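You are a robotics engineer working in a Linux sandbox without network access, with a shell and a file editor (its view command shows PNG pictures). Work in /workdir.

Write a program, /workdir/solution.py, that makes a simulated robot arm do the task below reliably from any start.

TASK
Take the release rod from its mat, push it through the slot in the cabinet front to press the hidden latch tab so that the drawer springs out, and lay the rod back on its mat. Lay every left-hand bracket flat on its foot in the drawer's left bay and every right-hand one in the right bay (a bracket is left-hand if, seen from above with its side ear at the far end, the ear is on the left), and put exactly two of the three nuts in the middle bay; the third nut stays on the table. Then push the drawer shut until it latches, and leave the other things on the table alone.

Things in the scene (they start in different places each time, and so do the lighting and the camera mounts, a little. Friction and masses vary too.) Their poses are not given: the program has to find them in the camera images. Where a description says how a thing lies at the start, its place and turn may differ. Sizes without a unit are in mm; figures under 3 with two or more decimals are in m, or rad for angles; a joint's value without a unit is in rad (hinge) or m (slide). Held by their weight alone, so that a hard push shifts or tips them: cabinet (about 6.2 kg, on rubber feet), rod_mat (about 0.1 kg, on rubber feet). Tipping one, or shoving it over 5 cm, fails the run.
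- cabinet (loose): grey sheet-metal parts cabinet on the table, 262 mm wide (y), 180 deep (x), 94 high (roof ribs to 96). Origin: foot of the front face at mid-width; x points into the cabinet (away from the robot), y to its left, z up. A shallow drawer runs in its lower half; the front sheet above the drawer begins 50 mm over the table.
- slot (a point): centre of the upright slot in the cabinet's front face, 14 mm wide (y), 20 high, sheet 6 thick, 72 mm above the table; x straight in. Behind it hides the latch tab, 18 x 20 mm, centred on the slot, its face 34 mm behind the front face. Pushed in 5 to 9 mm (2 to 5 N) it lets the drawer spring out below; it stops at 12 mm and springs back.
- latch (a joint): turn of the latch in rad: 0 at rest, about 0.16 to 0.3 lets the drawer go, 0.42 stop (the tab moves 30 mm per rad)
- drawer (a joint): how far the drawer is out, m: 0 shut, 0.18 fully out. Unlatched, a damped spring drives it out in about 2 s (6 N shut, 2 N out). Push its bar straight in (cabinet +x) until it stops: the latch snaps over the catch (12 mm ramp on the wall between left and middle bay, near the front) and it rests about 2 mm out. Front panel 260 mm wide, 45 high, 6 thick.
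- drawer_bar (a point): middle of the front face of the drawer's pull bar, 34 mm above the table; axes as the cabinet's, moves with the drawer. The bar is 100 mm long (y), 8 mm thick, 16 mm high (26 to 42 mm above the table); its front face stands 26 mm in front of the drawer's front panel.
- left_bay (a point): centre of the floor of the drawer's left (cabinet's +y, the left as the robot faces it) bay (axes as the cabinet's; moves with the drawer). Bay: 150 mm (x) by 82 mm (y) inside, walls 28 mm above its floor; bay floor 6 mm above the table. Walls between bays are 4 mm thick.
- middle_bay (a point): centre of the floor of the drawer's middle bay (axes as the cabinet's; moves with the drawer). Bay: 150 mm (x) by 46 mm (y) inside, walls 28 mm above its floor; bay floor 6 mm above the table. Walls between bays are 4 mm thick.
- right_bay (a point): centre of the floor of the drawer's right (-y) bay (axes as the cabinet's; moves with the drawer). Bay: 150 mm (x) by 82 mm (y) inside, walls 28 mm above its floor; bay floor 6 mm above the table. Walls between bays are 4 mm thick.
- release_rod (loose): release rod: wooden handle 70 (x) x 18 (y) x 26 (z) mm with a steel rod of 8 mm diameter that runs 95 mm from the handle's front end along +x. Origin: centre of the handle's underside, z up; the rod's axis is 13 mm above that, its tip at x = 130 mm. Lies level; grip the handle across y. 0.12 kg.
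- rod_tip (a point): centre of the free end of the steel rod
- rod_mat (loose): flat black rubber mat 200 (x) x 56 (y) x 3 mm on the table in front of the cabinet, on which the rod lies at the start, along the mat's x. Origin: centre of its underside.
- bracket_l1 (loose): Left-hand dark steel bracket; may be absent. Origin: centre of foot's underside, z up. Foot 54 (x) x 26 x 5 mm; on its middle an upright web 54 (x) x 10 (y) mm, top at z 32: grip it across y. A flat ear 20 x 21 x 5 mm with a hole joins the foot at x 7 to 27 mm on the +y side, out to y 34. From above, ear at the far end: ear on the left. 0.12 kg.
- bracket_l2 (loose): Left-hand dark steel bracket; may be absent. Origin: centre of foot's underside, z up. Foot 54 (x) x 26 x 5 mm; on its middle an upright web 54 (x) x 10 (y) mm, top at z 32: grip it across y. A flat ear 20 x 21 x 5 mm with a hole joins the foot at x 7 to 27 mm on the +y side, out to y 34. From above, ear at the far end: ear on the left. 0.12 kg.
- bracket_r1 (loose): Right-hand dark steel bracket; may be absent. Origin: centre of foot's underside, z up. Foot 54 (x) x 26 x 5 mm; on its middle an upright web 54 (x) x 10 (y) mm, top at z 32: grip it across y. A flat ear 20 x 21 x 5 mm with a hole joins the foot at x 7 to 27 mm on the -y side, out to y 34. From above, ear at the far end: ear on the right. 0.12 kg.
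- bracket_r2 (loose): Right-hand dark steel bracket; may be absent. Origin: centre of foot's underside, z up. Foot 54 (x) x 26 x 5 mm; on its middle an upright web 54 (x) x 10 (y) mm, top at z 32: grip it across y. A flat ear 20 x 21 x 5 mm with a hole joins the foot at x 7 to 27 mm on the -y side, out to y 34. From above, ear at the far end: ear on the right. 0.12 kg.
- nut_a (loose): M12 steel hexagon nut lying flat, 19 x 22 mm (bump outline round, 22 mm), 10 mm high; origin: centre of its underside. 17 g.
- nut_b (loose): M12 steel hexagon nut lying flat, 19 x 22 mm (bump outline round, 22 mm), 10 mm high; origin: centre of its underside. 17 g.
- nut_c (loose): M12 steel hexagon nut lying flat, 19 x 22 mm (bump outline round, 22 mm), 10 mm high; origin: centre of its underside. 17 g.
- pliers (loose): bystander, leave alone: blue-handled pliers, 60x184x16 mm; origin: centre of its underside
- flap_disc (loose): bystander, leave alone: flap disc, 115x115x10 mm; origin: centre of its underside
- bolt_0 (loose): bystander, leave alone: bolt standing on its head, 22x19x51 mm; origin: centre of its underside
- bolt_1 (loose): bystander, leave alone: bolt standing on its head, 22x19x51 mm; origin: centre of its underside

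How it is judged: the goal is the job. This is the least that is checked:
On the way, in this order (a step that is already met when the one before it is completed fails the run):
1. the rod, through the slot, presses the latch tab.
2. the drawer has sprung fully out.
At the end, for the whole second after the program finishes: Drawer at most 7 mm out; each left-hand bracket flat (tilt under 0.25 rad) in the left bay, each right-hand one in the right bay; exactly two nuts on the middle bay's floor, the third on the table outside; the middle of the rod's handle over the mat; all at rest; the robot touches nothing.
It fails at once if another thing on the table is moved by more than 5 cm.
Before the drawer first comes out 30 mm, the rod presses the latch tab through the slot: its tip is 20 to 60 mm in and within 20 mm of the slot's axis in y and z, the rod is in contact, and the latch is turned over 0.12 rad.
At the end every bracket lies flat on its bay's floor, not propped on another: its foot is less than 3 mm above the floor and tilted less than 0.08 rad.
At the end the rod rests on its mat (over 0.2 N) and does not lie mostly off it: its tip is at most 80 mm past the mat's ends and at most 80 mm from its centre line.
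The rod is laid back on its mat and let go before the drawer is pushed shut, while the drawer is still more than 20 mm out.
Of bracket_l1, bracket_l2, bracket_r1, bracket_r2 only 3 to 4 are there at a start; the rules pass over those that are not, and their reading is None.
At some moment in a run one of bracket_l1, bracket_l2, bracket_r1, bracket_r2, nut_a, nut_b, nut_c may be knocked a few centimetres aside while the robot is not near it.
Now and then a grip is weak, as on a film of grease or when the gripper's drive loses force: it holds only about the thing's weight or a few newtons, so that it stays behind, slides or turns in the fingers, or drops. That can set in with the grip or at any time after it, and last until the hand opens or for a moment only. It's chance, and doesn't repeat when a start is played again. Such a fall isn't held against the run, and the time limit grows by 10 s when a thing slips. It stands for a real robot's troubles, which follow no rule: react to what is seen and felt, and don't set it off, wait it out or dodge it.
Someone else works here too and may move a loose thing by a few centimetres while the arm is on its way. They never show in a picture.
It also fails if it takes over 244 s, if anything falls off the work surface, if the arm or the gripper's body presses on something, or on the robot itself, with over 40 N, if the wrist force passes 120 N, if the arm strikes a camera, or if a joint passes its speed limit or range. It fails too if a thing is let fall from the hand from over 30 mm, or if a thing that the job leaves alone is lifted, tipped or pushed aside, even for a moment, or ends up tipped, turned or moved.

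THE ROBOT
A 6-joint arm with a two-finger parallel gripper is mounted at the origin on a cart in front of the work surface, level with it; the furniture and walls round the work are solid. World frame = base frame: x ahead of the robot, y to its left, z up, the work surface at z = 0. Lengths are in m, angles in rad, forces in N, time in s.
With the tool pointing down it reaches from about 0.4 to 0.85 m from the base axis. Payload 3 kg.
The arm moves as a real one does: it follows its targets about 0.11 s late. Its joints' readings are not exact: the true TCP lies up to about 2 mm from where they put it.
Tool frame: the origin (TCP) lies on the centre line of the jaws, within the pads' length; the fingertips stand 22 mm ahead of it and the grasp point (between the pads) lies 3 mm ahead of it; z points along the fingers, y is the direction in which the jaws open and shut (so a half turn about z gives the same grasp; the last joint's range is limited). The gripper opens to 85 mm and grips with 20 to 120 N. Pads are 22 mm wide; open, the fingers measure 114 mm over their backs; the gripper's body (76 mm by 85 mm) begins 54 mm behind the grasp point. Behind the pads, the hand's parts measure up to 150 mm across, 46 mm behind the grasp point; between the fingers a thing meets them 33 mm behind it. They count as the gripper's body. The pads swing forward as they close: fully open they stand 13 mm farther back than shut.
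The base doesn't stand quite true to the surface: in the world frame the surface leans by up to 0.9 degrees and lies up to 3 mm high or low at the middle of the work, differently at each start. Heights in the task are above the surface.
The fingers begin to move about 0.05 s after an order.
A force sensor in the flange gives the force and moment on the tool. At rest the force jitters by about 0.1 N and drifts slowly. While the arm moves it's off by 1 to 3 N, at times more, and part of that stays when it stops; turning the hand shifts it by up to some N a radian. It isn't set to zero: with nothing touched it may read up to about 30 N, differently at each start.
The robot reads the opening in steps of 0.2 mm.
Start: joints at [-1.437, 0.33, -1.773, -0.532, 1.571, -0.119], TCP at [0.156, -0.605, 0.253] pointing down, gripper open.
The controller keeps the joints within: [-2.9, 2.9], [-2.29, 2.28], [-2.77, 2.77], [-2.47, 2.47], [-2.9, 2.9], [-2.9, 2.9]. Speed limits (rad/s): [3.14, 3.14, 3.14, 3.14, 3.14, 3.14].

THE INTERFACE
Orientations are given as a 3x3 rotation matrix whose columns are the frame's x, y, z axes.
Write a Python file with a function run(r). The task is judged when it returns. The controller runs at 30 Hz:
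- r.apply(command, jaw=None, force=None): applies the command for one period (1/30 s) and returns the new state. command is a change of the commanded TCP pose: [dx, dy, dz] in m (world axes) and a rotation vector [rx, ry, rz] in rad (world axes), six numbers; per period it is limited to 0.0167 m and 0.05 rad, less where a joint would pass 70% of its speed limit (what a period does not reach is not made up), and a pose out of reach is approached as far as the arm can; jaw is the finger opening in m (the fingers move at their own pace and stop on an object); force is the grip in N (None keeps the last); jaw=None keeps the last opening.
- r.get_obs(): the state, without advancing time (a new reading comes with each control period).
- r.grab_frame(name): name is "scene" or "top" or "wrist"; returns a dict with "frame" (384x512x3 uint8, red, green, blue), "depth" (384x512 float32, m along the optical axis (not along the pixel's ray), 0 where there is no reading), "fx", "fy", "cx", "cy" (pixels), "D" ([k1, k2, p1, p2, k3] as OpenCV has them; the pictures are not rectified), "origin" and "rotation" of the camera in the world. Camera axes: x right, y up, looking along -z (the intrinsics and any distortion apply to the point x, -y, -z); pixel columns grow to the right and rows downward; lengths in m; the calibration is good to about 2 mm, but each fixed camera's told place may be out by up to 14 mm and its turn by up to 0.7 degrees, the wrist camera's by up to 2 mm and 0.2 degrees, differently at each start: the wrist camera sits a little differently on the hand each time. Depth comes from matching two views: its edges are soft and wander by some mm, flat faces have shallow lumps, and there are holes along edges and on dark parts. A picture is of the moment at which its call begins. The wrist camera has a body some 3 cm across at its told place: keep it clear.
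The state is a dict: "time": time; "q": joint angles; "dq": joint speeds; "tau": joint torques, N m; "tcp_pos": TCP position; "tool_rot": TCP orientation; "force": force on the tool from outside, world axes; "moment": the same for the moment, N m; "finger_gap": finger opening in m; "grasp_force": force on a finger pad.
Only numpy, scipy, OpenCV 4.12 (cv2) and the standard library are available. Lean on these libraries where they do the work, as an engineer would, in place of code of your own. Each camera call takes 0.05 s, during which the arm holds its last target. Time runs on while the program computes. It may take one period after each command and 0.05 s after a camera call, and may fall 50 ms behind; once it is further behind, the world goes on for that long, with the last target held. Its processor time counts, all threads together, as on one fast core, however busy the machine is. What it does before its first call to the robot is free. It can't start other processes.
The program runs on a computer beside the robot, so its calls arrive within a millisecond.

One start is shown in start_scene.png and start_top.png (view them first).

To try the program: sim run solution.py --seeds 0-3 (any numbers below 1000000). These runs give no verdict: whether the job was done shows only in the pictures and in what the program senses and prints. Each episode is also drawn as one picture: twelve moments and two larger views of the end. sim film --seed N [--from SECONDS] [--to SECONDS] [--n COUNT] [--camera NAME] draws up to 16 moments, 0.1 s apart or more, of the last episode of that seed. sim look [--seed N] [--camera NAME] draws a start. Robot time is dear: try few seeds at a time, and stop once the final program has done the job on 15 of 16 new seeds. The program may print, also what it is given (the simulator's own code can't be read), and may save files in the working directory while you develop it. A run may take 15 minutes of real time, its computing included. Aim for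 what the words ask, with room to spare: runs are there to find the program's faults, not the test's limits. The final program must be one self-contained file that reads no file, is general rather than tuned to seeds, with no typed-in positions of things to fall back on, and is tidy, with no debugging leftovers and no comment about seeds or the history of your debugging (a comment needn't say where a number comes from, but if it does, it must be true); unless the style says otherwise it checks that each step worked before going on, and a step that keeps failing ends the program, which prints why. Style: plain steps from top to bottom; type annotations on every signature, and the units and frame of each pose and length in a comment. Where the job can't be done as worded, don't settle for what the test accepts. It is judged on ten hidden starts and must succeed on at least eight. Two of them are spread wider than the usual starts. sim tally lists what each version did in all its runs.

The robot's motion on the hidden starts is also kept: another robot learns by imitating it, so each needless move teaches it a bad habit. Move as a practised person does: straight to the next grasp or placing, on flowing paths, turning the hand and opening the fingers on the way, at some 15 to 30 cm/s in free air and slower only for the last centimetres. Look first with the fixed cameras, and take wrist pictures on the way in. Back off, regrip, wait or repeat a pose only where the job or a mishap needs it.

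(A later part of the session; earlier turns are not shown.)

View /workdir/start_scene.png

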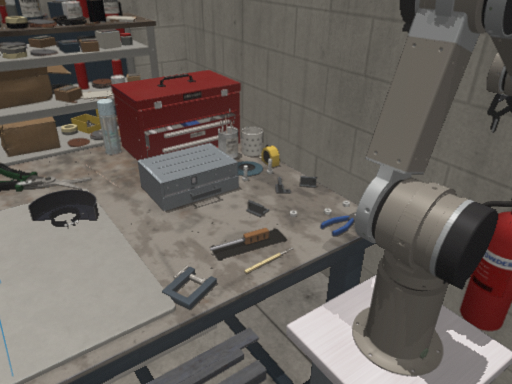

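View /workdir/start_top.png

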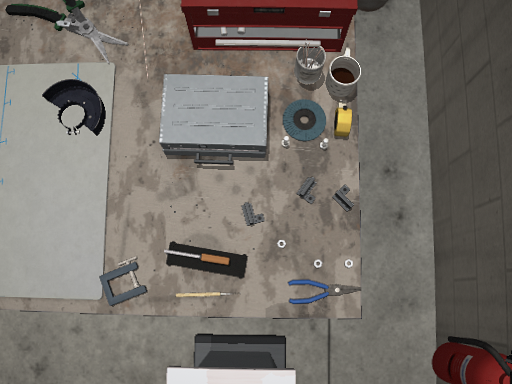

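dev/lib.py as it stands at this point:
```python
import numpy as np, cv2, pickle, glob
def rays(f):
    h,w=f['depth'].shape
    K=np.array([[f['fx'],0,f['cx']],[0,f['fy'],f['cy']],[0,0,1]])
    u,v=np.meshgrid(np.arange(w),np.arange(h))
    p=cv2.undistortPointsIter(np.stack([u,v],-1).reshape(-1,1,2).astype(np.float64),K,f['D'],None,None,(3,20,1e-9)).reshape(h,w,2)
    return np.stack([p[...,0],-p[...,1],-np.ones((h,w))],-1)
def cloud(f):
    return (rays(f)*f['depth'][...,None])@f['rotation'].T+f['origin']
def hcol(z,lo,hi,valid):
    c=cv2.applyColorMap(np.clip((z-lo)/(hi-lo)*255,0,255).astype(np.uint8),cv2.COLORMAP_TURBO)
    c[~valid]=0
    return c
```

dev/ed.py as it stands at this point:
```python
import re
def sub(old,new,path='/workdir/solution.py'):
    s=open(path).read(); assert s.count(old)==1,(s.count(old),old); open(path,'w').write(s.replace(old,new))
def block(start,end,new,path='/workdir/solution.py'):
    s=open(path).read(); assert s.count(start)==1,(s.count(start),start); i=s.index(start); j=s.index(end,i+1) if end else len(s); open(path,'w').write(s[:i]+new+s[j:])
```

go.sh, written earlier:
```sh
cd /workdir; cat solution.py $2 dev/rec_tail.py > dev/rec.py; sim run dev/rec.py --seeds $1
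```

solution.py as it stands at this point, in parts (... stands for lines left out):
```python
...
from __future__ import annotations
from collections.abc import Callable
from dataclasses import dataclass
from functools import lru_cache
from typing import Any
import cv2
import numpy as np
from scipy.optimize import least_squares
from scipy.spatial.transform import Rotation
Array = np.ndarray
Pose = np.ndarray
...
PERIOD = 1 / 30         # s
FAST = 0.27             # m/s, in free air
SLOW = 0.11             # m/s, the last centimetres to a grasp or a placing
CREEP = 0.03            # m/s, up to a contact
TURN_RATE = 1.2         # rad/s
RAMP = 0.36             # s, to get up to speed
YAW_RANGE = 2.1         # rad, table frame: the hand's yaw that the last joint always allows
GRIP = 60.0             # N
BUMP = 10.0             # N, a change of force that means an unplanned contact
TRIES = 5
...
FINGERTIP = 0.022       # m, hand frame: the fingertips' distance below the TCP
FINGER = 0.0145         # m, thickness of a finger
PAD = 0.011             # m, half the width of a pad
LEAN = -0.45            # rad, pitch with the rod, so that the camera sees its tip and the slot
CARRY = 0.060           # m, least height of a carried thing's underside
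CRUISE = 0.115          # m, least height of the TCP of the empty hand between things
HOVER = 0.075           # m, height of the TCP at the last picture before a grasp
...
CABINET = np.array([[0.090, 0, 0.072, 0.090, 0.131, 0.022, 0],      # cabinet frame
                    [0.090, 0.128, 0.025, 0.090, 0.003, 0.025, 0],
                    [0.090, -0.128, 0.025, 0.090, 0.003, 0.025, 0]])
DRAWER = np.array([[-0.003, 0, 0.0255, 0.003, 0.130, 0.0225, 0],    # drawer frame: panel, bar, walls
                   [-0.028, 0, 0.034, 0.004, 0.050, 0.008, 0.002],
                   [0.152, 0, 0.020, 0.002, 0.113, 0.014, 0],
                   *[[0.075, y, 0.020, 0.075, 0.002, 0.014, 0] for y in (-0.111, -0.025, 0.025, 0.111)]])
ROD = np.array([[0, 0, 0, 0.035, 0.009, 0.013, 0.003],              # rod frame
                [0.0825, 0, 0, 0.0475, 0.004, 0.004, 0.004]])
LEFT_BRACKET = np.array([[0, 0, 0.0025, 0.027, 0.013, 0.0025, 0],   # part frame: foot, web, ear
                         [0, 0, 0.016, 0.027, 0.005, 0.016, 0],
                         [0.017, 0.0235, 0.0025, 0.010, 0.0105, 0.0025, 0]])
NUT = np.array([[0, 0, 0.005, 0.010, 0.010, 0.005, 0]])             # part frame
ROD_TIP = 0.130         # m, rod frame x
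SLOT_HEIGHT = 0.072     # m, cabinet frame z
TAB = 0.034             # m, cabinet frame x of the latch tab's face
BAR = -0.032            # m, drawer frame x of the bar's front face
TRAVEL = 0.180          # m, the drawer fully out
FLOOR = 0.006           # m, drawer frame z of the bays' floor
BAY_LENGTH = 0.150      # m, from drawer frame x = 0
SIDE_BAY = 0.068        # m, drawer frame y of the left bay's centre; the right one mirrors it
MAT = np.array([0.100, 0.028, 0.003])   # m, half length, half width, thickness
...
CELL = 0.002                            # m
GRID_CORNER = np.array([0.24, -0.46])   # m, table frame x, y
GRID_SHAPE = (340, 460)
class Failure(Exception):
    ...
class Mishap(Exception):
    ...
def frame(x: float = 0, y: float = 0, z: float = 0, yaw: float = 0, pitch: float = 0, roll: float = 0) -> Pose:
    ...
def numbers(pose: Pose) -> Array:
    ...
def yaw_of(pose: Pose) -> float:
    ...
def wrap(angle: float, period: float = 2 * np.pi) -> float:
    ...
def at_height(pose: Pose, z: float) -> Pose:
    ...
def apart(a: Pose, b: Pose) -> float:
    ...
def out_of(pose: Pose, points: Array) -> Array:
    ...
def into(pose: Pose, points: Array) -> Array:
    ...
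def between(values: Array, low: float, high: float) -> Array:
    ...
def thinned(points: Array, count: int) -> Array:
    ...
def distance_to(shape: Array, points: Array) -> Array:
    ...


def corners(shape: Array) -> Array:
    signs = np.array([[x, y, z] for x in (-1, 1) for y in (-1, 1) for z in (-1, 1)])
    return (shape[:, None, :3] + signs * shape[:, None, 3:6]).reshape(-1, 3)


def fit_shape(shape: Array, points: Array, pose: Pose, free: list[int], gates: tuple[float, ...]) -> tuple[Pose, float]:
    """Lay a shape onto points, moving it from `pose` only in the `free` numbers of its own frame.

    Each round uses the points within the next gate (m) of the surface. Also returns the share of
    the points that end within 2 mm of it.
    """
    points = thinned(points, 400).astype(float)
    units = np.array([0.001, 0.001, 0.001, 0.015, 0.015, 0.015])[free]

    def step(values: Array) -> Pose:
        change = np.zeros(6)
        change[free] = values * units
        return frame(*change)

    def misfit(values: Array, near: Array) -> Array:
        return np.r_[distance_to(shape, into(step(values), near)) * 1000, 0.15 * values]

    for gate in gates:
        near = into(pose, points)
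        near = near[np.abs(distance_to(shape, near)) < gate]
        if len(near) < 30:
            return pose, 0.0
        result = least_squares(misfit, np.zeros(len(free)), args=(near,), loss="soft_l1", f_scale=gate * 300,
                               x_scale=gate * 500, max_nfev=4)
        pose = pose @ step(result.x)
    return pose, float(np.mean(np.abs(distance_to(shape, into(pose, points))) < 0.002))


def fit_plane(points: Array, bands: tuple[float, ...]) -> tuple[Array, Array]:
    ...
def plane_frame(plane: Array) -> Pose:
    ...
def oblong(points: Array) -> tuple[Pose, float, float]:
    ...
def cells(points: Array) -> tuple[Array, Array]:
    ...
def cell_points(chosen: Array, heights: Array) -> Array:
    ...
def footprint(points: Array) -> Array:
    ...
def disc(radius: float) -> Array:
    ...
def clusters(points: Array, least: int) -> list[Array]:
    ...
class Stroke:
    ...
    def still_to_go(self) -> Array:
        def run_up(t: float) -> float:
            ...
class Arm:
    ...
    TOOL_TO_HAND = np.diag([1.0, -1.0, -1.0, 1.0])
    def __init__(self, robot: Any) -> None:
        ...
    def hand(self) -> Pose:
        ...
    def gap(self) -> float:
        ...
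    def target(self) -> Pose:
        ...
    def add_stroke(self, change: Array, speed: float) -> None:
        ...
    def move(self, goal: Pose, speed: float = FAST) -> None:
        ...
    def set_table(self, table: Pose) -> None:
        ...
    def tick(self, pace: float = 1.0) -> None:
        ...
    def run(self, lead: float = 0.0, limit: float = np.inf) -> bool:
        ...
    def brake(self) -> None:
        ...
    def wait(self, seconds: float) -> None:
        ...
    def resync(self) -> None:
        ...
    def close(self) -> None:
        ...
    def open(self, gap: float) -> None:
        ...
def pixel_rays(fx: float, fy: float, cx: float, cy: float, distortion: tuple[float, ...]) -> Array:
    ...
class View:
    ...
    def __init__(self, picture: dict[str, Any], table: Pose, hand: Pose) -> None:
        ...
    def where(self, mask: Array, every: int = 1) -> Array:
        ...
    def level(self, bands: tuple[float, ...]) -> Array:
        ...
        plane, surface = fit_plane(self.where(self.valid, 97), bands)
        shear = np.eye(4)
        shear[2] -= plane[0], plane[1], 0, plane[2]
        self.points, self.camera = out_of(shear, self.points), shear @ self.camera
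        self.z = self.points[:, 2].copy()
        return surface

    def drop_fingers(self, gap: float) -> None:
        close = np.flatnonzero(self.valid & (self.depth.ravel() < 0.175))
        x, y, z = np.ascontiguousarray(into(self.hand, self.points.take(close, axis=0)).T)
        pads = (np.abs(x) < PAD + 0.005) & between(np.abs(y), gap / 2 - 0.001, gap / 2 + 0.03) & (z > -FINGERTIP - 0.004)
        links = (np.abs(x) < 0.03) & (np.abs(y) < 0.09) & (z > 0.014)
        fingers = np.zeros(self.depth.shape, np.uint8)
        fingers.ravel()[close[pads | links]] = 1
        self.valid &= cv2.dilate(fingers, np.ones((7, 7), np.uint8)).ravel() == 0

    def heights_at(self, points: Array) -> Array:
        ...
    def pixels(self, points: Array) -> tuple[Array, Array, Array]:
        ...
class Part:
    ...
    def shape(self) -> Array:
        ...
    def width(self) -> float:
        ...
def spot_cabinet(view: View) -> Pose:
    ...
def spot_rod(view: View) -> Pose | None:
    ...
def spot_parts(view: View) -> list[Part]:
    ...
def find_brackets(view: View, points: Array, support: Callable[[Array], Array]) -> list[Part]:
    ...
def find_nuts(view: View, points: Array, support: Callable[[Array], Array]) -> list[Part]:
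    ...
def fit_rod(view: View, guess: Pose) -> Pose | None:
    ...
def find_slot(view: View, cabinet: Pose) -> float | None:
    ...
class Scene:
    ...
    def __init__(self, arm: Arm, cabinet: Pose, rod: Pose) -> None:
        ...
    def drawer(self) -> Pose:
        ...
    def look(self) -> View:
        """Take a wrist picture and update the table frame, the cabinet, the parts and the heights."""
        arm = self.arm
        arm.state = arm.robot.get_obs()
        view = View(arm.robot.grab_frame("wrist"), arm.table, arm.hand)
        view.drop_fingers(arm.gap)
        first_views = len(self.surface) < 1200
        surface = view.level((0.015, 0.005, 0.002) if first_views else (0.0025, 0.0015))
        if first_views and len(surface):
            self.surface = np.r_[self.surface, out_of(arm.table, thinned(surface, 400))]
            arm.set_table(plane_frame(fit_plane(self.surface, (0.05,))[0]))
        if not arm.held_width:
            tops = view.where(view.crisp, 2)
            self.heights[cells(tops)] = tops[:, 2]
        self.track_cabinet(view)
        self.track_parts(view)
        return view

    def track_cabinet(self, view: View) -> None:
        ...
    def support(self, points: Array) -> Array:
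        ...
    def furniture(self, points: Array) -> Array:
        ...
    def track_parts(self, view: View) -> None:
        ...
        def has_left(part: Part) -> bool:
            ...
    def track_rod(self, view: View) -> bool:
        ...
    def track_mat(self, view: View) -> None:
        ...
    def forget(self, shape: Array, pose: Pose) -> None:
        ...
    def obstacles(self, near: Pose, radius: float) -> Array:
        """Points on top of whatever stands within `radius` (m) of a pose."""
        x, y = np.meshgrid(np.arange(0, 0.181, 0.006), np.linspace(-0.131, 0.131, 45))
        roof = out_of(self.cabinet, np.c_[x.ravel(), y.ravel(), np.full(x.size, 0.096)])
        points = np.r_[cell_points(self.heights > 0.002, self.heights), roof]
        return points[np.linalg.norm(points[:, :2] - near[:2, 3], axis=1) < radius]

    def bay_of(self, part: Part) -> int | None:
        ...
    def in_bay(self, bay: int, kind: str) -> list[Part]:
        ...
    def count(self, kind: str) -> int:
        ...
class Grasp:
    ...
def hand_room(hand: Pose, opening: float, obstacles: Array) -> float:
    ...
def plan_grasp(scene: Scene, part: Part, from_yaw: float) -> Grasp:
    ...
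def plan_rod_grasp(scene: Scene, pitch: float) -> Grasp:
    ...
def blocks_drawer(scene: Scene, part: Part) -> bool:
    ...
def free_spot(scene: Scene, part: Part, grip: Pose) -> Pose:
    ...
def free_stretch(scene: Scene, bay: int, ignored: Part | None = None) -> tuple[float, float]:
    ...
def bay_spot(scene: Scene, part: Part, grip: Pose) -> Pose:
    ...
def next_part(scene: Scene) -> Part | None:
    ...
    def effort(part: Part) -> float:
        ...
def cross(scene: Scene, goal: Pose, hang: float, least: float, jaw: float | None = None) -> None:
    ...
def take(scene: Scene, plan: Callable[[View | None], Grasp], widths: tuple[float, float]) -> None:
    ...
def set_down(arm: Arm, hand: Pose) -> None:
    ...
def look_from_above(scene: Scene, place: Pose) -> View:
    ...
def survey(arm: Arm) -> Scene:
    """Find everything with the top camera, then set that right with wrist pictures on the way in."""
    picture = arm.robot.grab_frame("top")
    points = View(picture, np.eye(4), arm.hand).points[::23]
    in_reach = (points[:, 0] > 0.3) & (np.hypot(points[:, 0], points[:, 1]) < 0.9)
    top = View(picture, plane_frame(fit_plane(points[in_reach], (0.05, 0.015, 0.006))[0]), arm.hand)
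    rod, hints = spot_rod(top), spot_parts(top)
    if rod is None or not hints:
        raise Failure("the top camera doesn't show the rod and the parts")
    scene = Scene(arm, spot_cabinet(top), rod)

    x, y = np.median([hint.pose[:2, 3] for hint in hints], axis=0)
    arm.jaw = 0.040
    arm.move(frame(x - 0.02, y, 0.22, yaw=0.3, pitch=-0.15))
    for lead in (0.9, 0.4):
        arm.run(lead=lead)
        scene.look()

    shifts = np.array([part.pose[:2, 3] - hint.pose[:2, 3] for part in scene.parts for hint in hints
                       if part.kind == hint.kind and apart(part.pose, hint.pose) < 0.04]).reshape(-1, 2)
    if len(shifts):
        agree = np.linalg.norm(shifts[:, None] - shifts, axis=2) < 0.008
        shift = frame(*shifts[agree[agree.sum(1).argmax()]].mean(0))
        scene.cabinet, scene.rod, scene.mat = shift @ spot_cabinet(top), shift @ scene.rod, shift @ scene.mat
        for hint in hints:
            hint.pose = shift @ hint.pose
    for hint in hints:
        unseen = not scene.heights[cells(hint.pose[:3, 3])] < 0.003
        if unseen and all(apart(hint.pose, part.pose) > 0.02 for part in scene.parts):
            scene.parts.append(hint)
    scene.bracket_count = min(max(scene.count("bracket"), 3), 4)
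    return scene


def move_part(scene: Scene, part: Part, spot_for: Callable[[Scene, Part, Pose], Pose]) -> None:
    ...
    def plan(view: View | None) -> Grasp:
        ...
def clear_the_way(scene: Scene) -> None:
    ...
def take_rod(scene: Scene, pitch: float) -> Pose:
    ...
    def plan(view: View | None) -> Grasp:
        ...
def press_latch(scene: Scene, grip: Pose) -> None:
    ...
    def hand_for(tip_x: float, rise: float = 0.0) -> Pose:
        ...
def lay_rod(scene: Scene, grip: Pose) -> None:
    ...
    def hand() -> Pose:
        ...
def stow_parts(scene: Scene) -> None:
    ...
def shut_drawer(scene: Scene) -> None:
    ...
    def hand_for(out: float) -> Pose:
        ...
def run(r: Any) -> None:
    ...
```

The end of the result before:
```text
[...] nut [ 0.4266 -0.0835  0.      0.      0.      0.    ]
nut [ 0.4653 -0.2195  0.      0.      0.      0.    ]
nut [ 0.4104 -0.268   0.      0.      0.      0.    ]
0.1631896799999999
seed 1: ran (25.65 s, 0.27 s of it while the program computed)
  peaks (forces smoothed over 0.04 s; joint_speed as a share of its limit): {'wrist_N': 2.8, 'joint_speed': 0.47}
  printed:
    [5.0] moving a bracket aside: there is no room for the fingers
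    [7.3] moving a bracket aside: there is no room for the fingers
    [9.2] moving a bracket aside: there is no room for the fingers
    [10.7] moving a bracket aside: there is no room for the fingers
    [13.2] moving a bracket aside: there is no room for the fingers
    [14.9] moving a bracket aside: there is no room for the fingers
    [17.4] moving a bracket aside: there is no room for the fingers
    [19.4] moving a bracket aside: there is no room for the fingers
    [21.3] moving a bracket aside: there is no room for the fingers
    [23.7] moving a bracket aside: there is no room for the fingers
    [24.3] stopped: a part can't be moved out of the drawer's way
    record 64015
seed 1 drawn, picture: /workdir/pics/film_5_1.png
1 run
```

```bash
cd /workdir/dev; cat > rp.py <<'E'
import sys;sys.path.insert(0,'/workdir')
from solution import *
import solution as S,pickle,glob,time
from lib import hcol
np.set_printoptions(suppress=True,precision=4,linewidth=170)
class End(Exception): pass
class Replay:
    def __init__(s,key,until=1e9):
        s.log,s.frames=pickle.load(open(f'/workdir/data/r_{key}.pkl','rb'));s.i=0;s.k=0;s.o=s.frames[0][1];s.until=until
    def get_obs(s): return s.o
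    def apply(s,c,jaw=None,force=None):
        if s.i>=len(s.log) or s.o['time']>s.until: raise End()
        s.o=s.log[s.i][2];s.i+=1;return s.o
    def grab_frame(s,n):
        if s.k>=len(s.frames): raise End()
        s.k+=1;return s.frames[s.k-1][2]
def replay(key,until):
    r=Replay(key,until);keep={}
    init=Scene.__init__
    def spy(self,*a): init(self,*a);keep['s']=self
    Scene.__init__=spy
    try: S.run(r)
    except End: pass
    Scene.__init__=init
    return keep['s'],r
def showmap(sc,fn='/workdir/m.png'):
    im=hcol(np.nan_to_num(sc.heights),-0.005,0.06,~np.isnan(sc.heights))
    for p in sc.parts:
        i,j=cells(out_of(p.pose,corners(p.shape)));im[i,j]=255
    cv2.imwrite(fn,cv2.resize(im[::-1,::-1],None,fx=3,fy=3,interpolation=cv2.INTER_NEAREST))
def sheet(key,idx,fn='/workdir/m.png',cols=2,hi=0.06):
    from lib import cloud
    log,frames=pickle.load(open(f'/workdir/data/r_{key}.pkl','rb'));ims=[]
    for k in idx:
        n,o,f=frames[k];im=f['frame'][...,::-1].copy();cv2.putText(im,f"{k} t={o['time']:.1f} z={o['tcp_pos'][2]:.3f}",(5,20),0,0.6,(0,255,255),2)
        ims.append(np.hstack([im,hcol(cloud(f)[...,2],-0.01,hi,f['depth']>0)]) if hi else im)
    while len(ims)%cols: ims.append(ims[0]*0)
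    cv2.imwrite(fn,np.vstack([np.hstack(ims[i:i+cols]) for i in range(0,len(ims),cols)]))
E
python3 -c "
from rp import *
sc,r=replay('64015',4.9);showmap(sc)
for p in sc.parts: print(p.kind,p.side,numbers(p.pose),plan_grasp(sc,p,0).room,blocks_drawer(sc,p))
"
```

View /workdir/m.png

```text
moving a bracket aside: there is no room for the fingers
bracket -1 [ 0.5061 -0.2777  0.      2.1659  0.      0.    ] 0.04562524005093612 False
nut 0 [ 0.412  -0.2787  0.     -0.5027  0.      0.    ] 0.023561119018612457 False
nut 0 [ 0.4374 -0.1116  0.      0.4497  0.      0.    ] 0.025120642296983985 False
nut 0 [ 0.4552 -0.1993  0.      0.4501  0.      0.    ] 0.04273678148081146 False
bracket 1 [ 0.5244 -0.0305  0.      2.793   0.      0.    ] -0.007103234174576319 True
bracket 0 [ 0.6241 -0.1128  0.     -0.7897  0.      0.    ] 1.0 False
```

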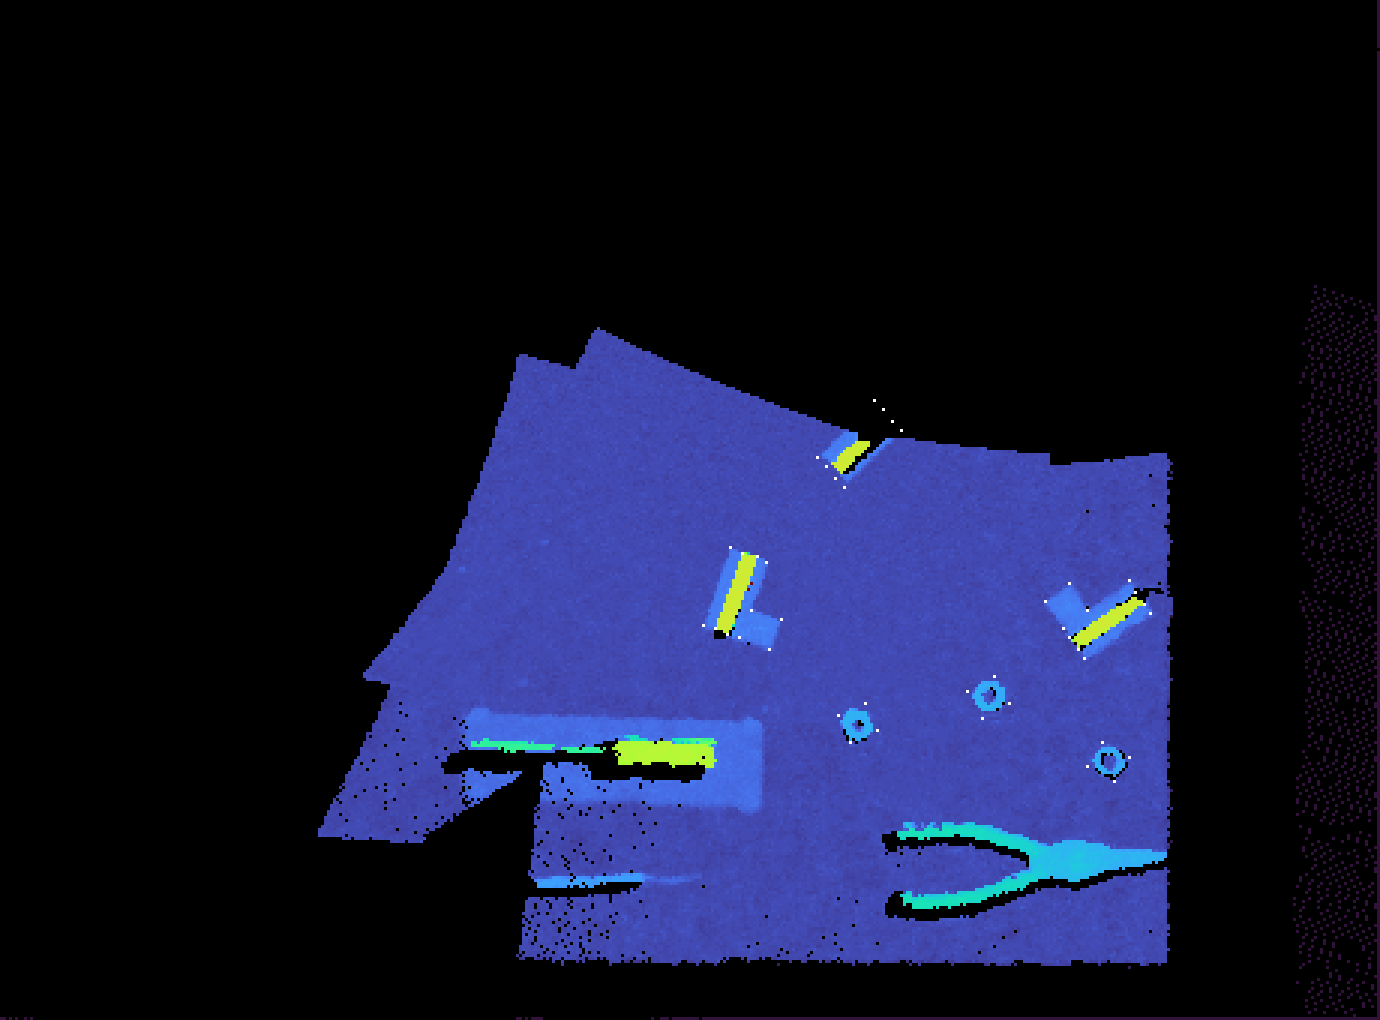

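```bash
cd /workdir/dev; cat > e3.py <<'E'
from ed import *
sub("def drop_fingers(self, gap: float) -> None:\n",'def drop_fingers(self, gap: float) -> None:\n        """Blank out the hand, except what is held in a gap (m) between the pads."""\n')
sub("between(np.abs(y), gap / 2 - 0.001, gap / 2 + 0.03) & (z > -FINGERTIP - 0.004)","between(np.abs(y), gap / 2 - 0.001, 0.07) & (z > -FINGERTIP - 0.005)")
sub("view.drop_fingers(arm.gap)","view.drop_fingers(arm.held_width)")
block("        x, y = np.meshgrid(np.arange(0, 0.181","        return points[np.linalg.norm(points[:, :2] - near",'''        solid = cv2.medianBlur(np.nan_to_num(self.heights), 3)
        points = np.r_[cell_points(solid > 0.002, solid), out_of(self.cabinet, ROOF), out_of(self.drawer, DRAWER_RIM)]
''')
sub("def fit_shape(",'''def top_faces(shape: Array, spacing: float) -> Array:
    """Points about `spacing` (m) apart on the tops of a shape's boxes."""
    return np.array([[x, y, box[2] + box[5]] for box in shape
                     for x in box[0] + np.linspace(-box[3], box[3], 2 + int(2 * box[3] / spacing))
                     for y in box[1] + np.linspace(-box[4], box[4], 2 + int(2 * box[4] / spacing))])


ROOF = top_faces(CABINET[:1], 0.006)        # m, cabinet frame
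DRAWER_RIM = top_faces(DRAWER, 0.005)       # m, drawer frame


def fit_shape(''')
block("    x, y = np.median([hint","        arm.run(lead=lead)",'''    x, y = np.median([hint.pose[:2, 3] for hint in hints], axis=0)
    arm.jaw = 0.040
    arm.move(frame(x, y, 0.23, yaw=0.4, pitch=-0.3))
    for lead in (1.0, 0.38):
''')
E
python3 e3.py; bash go.sh 1
```

```text
seed 1: ran (13.93 s)
  peaks (forces smoothed over 0.04 s; joint_speed as a share of its limit): {'wrist_N': 23.57, 'joint_speed': 0.51}
  printed:
    [5.2] grip [ 0.0009 -0.0005 -0.0003  0.      0.0008  0.    ] 1.0
    [6.3] moved a bracket out of the drawer's way
    [11.4] slot None [-0.0001  0.0012 -0.0007  0.0029  0.0003 -0.01  ]
    [12.1] slot None [ 0.     -0.0001 -0.0002  0.0006 -0.0003 -0.0045]
    [12.6] stopped: hit
    record 64015
seed 1 drawn, picture: /workdir/pics/film_6_1.png
1 run
```

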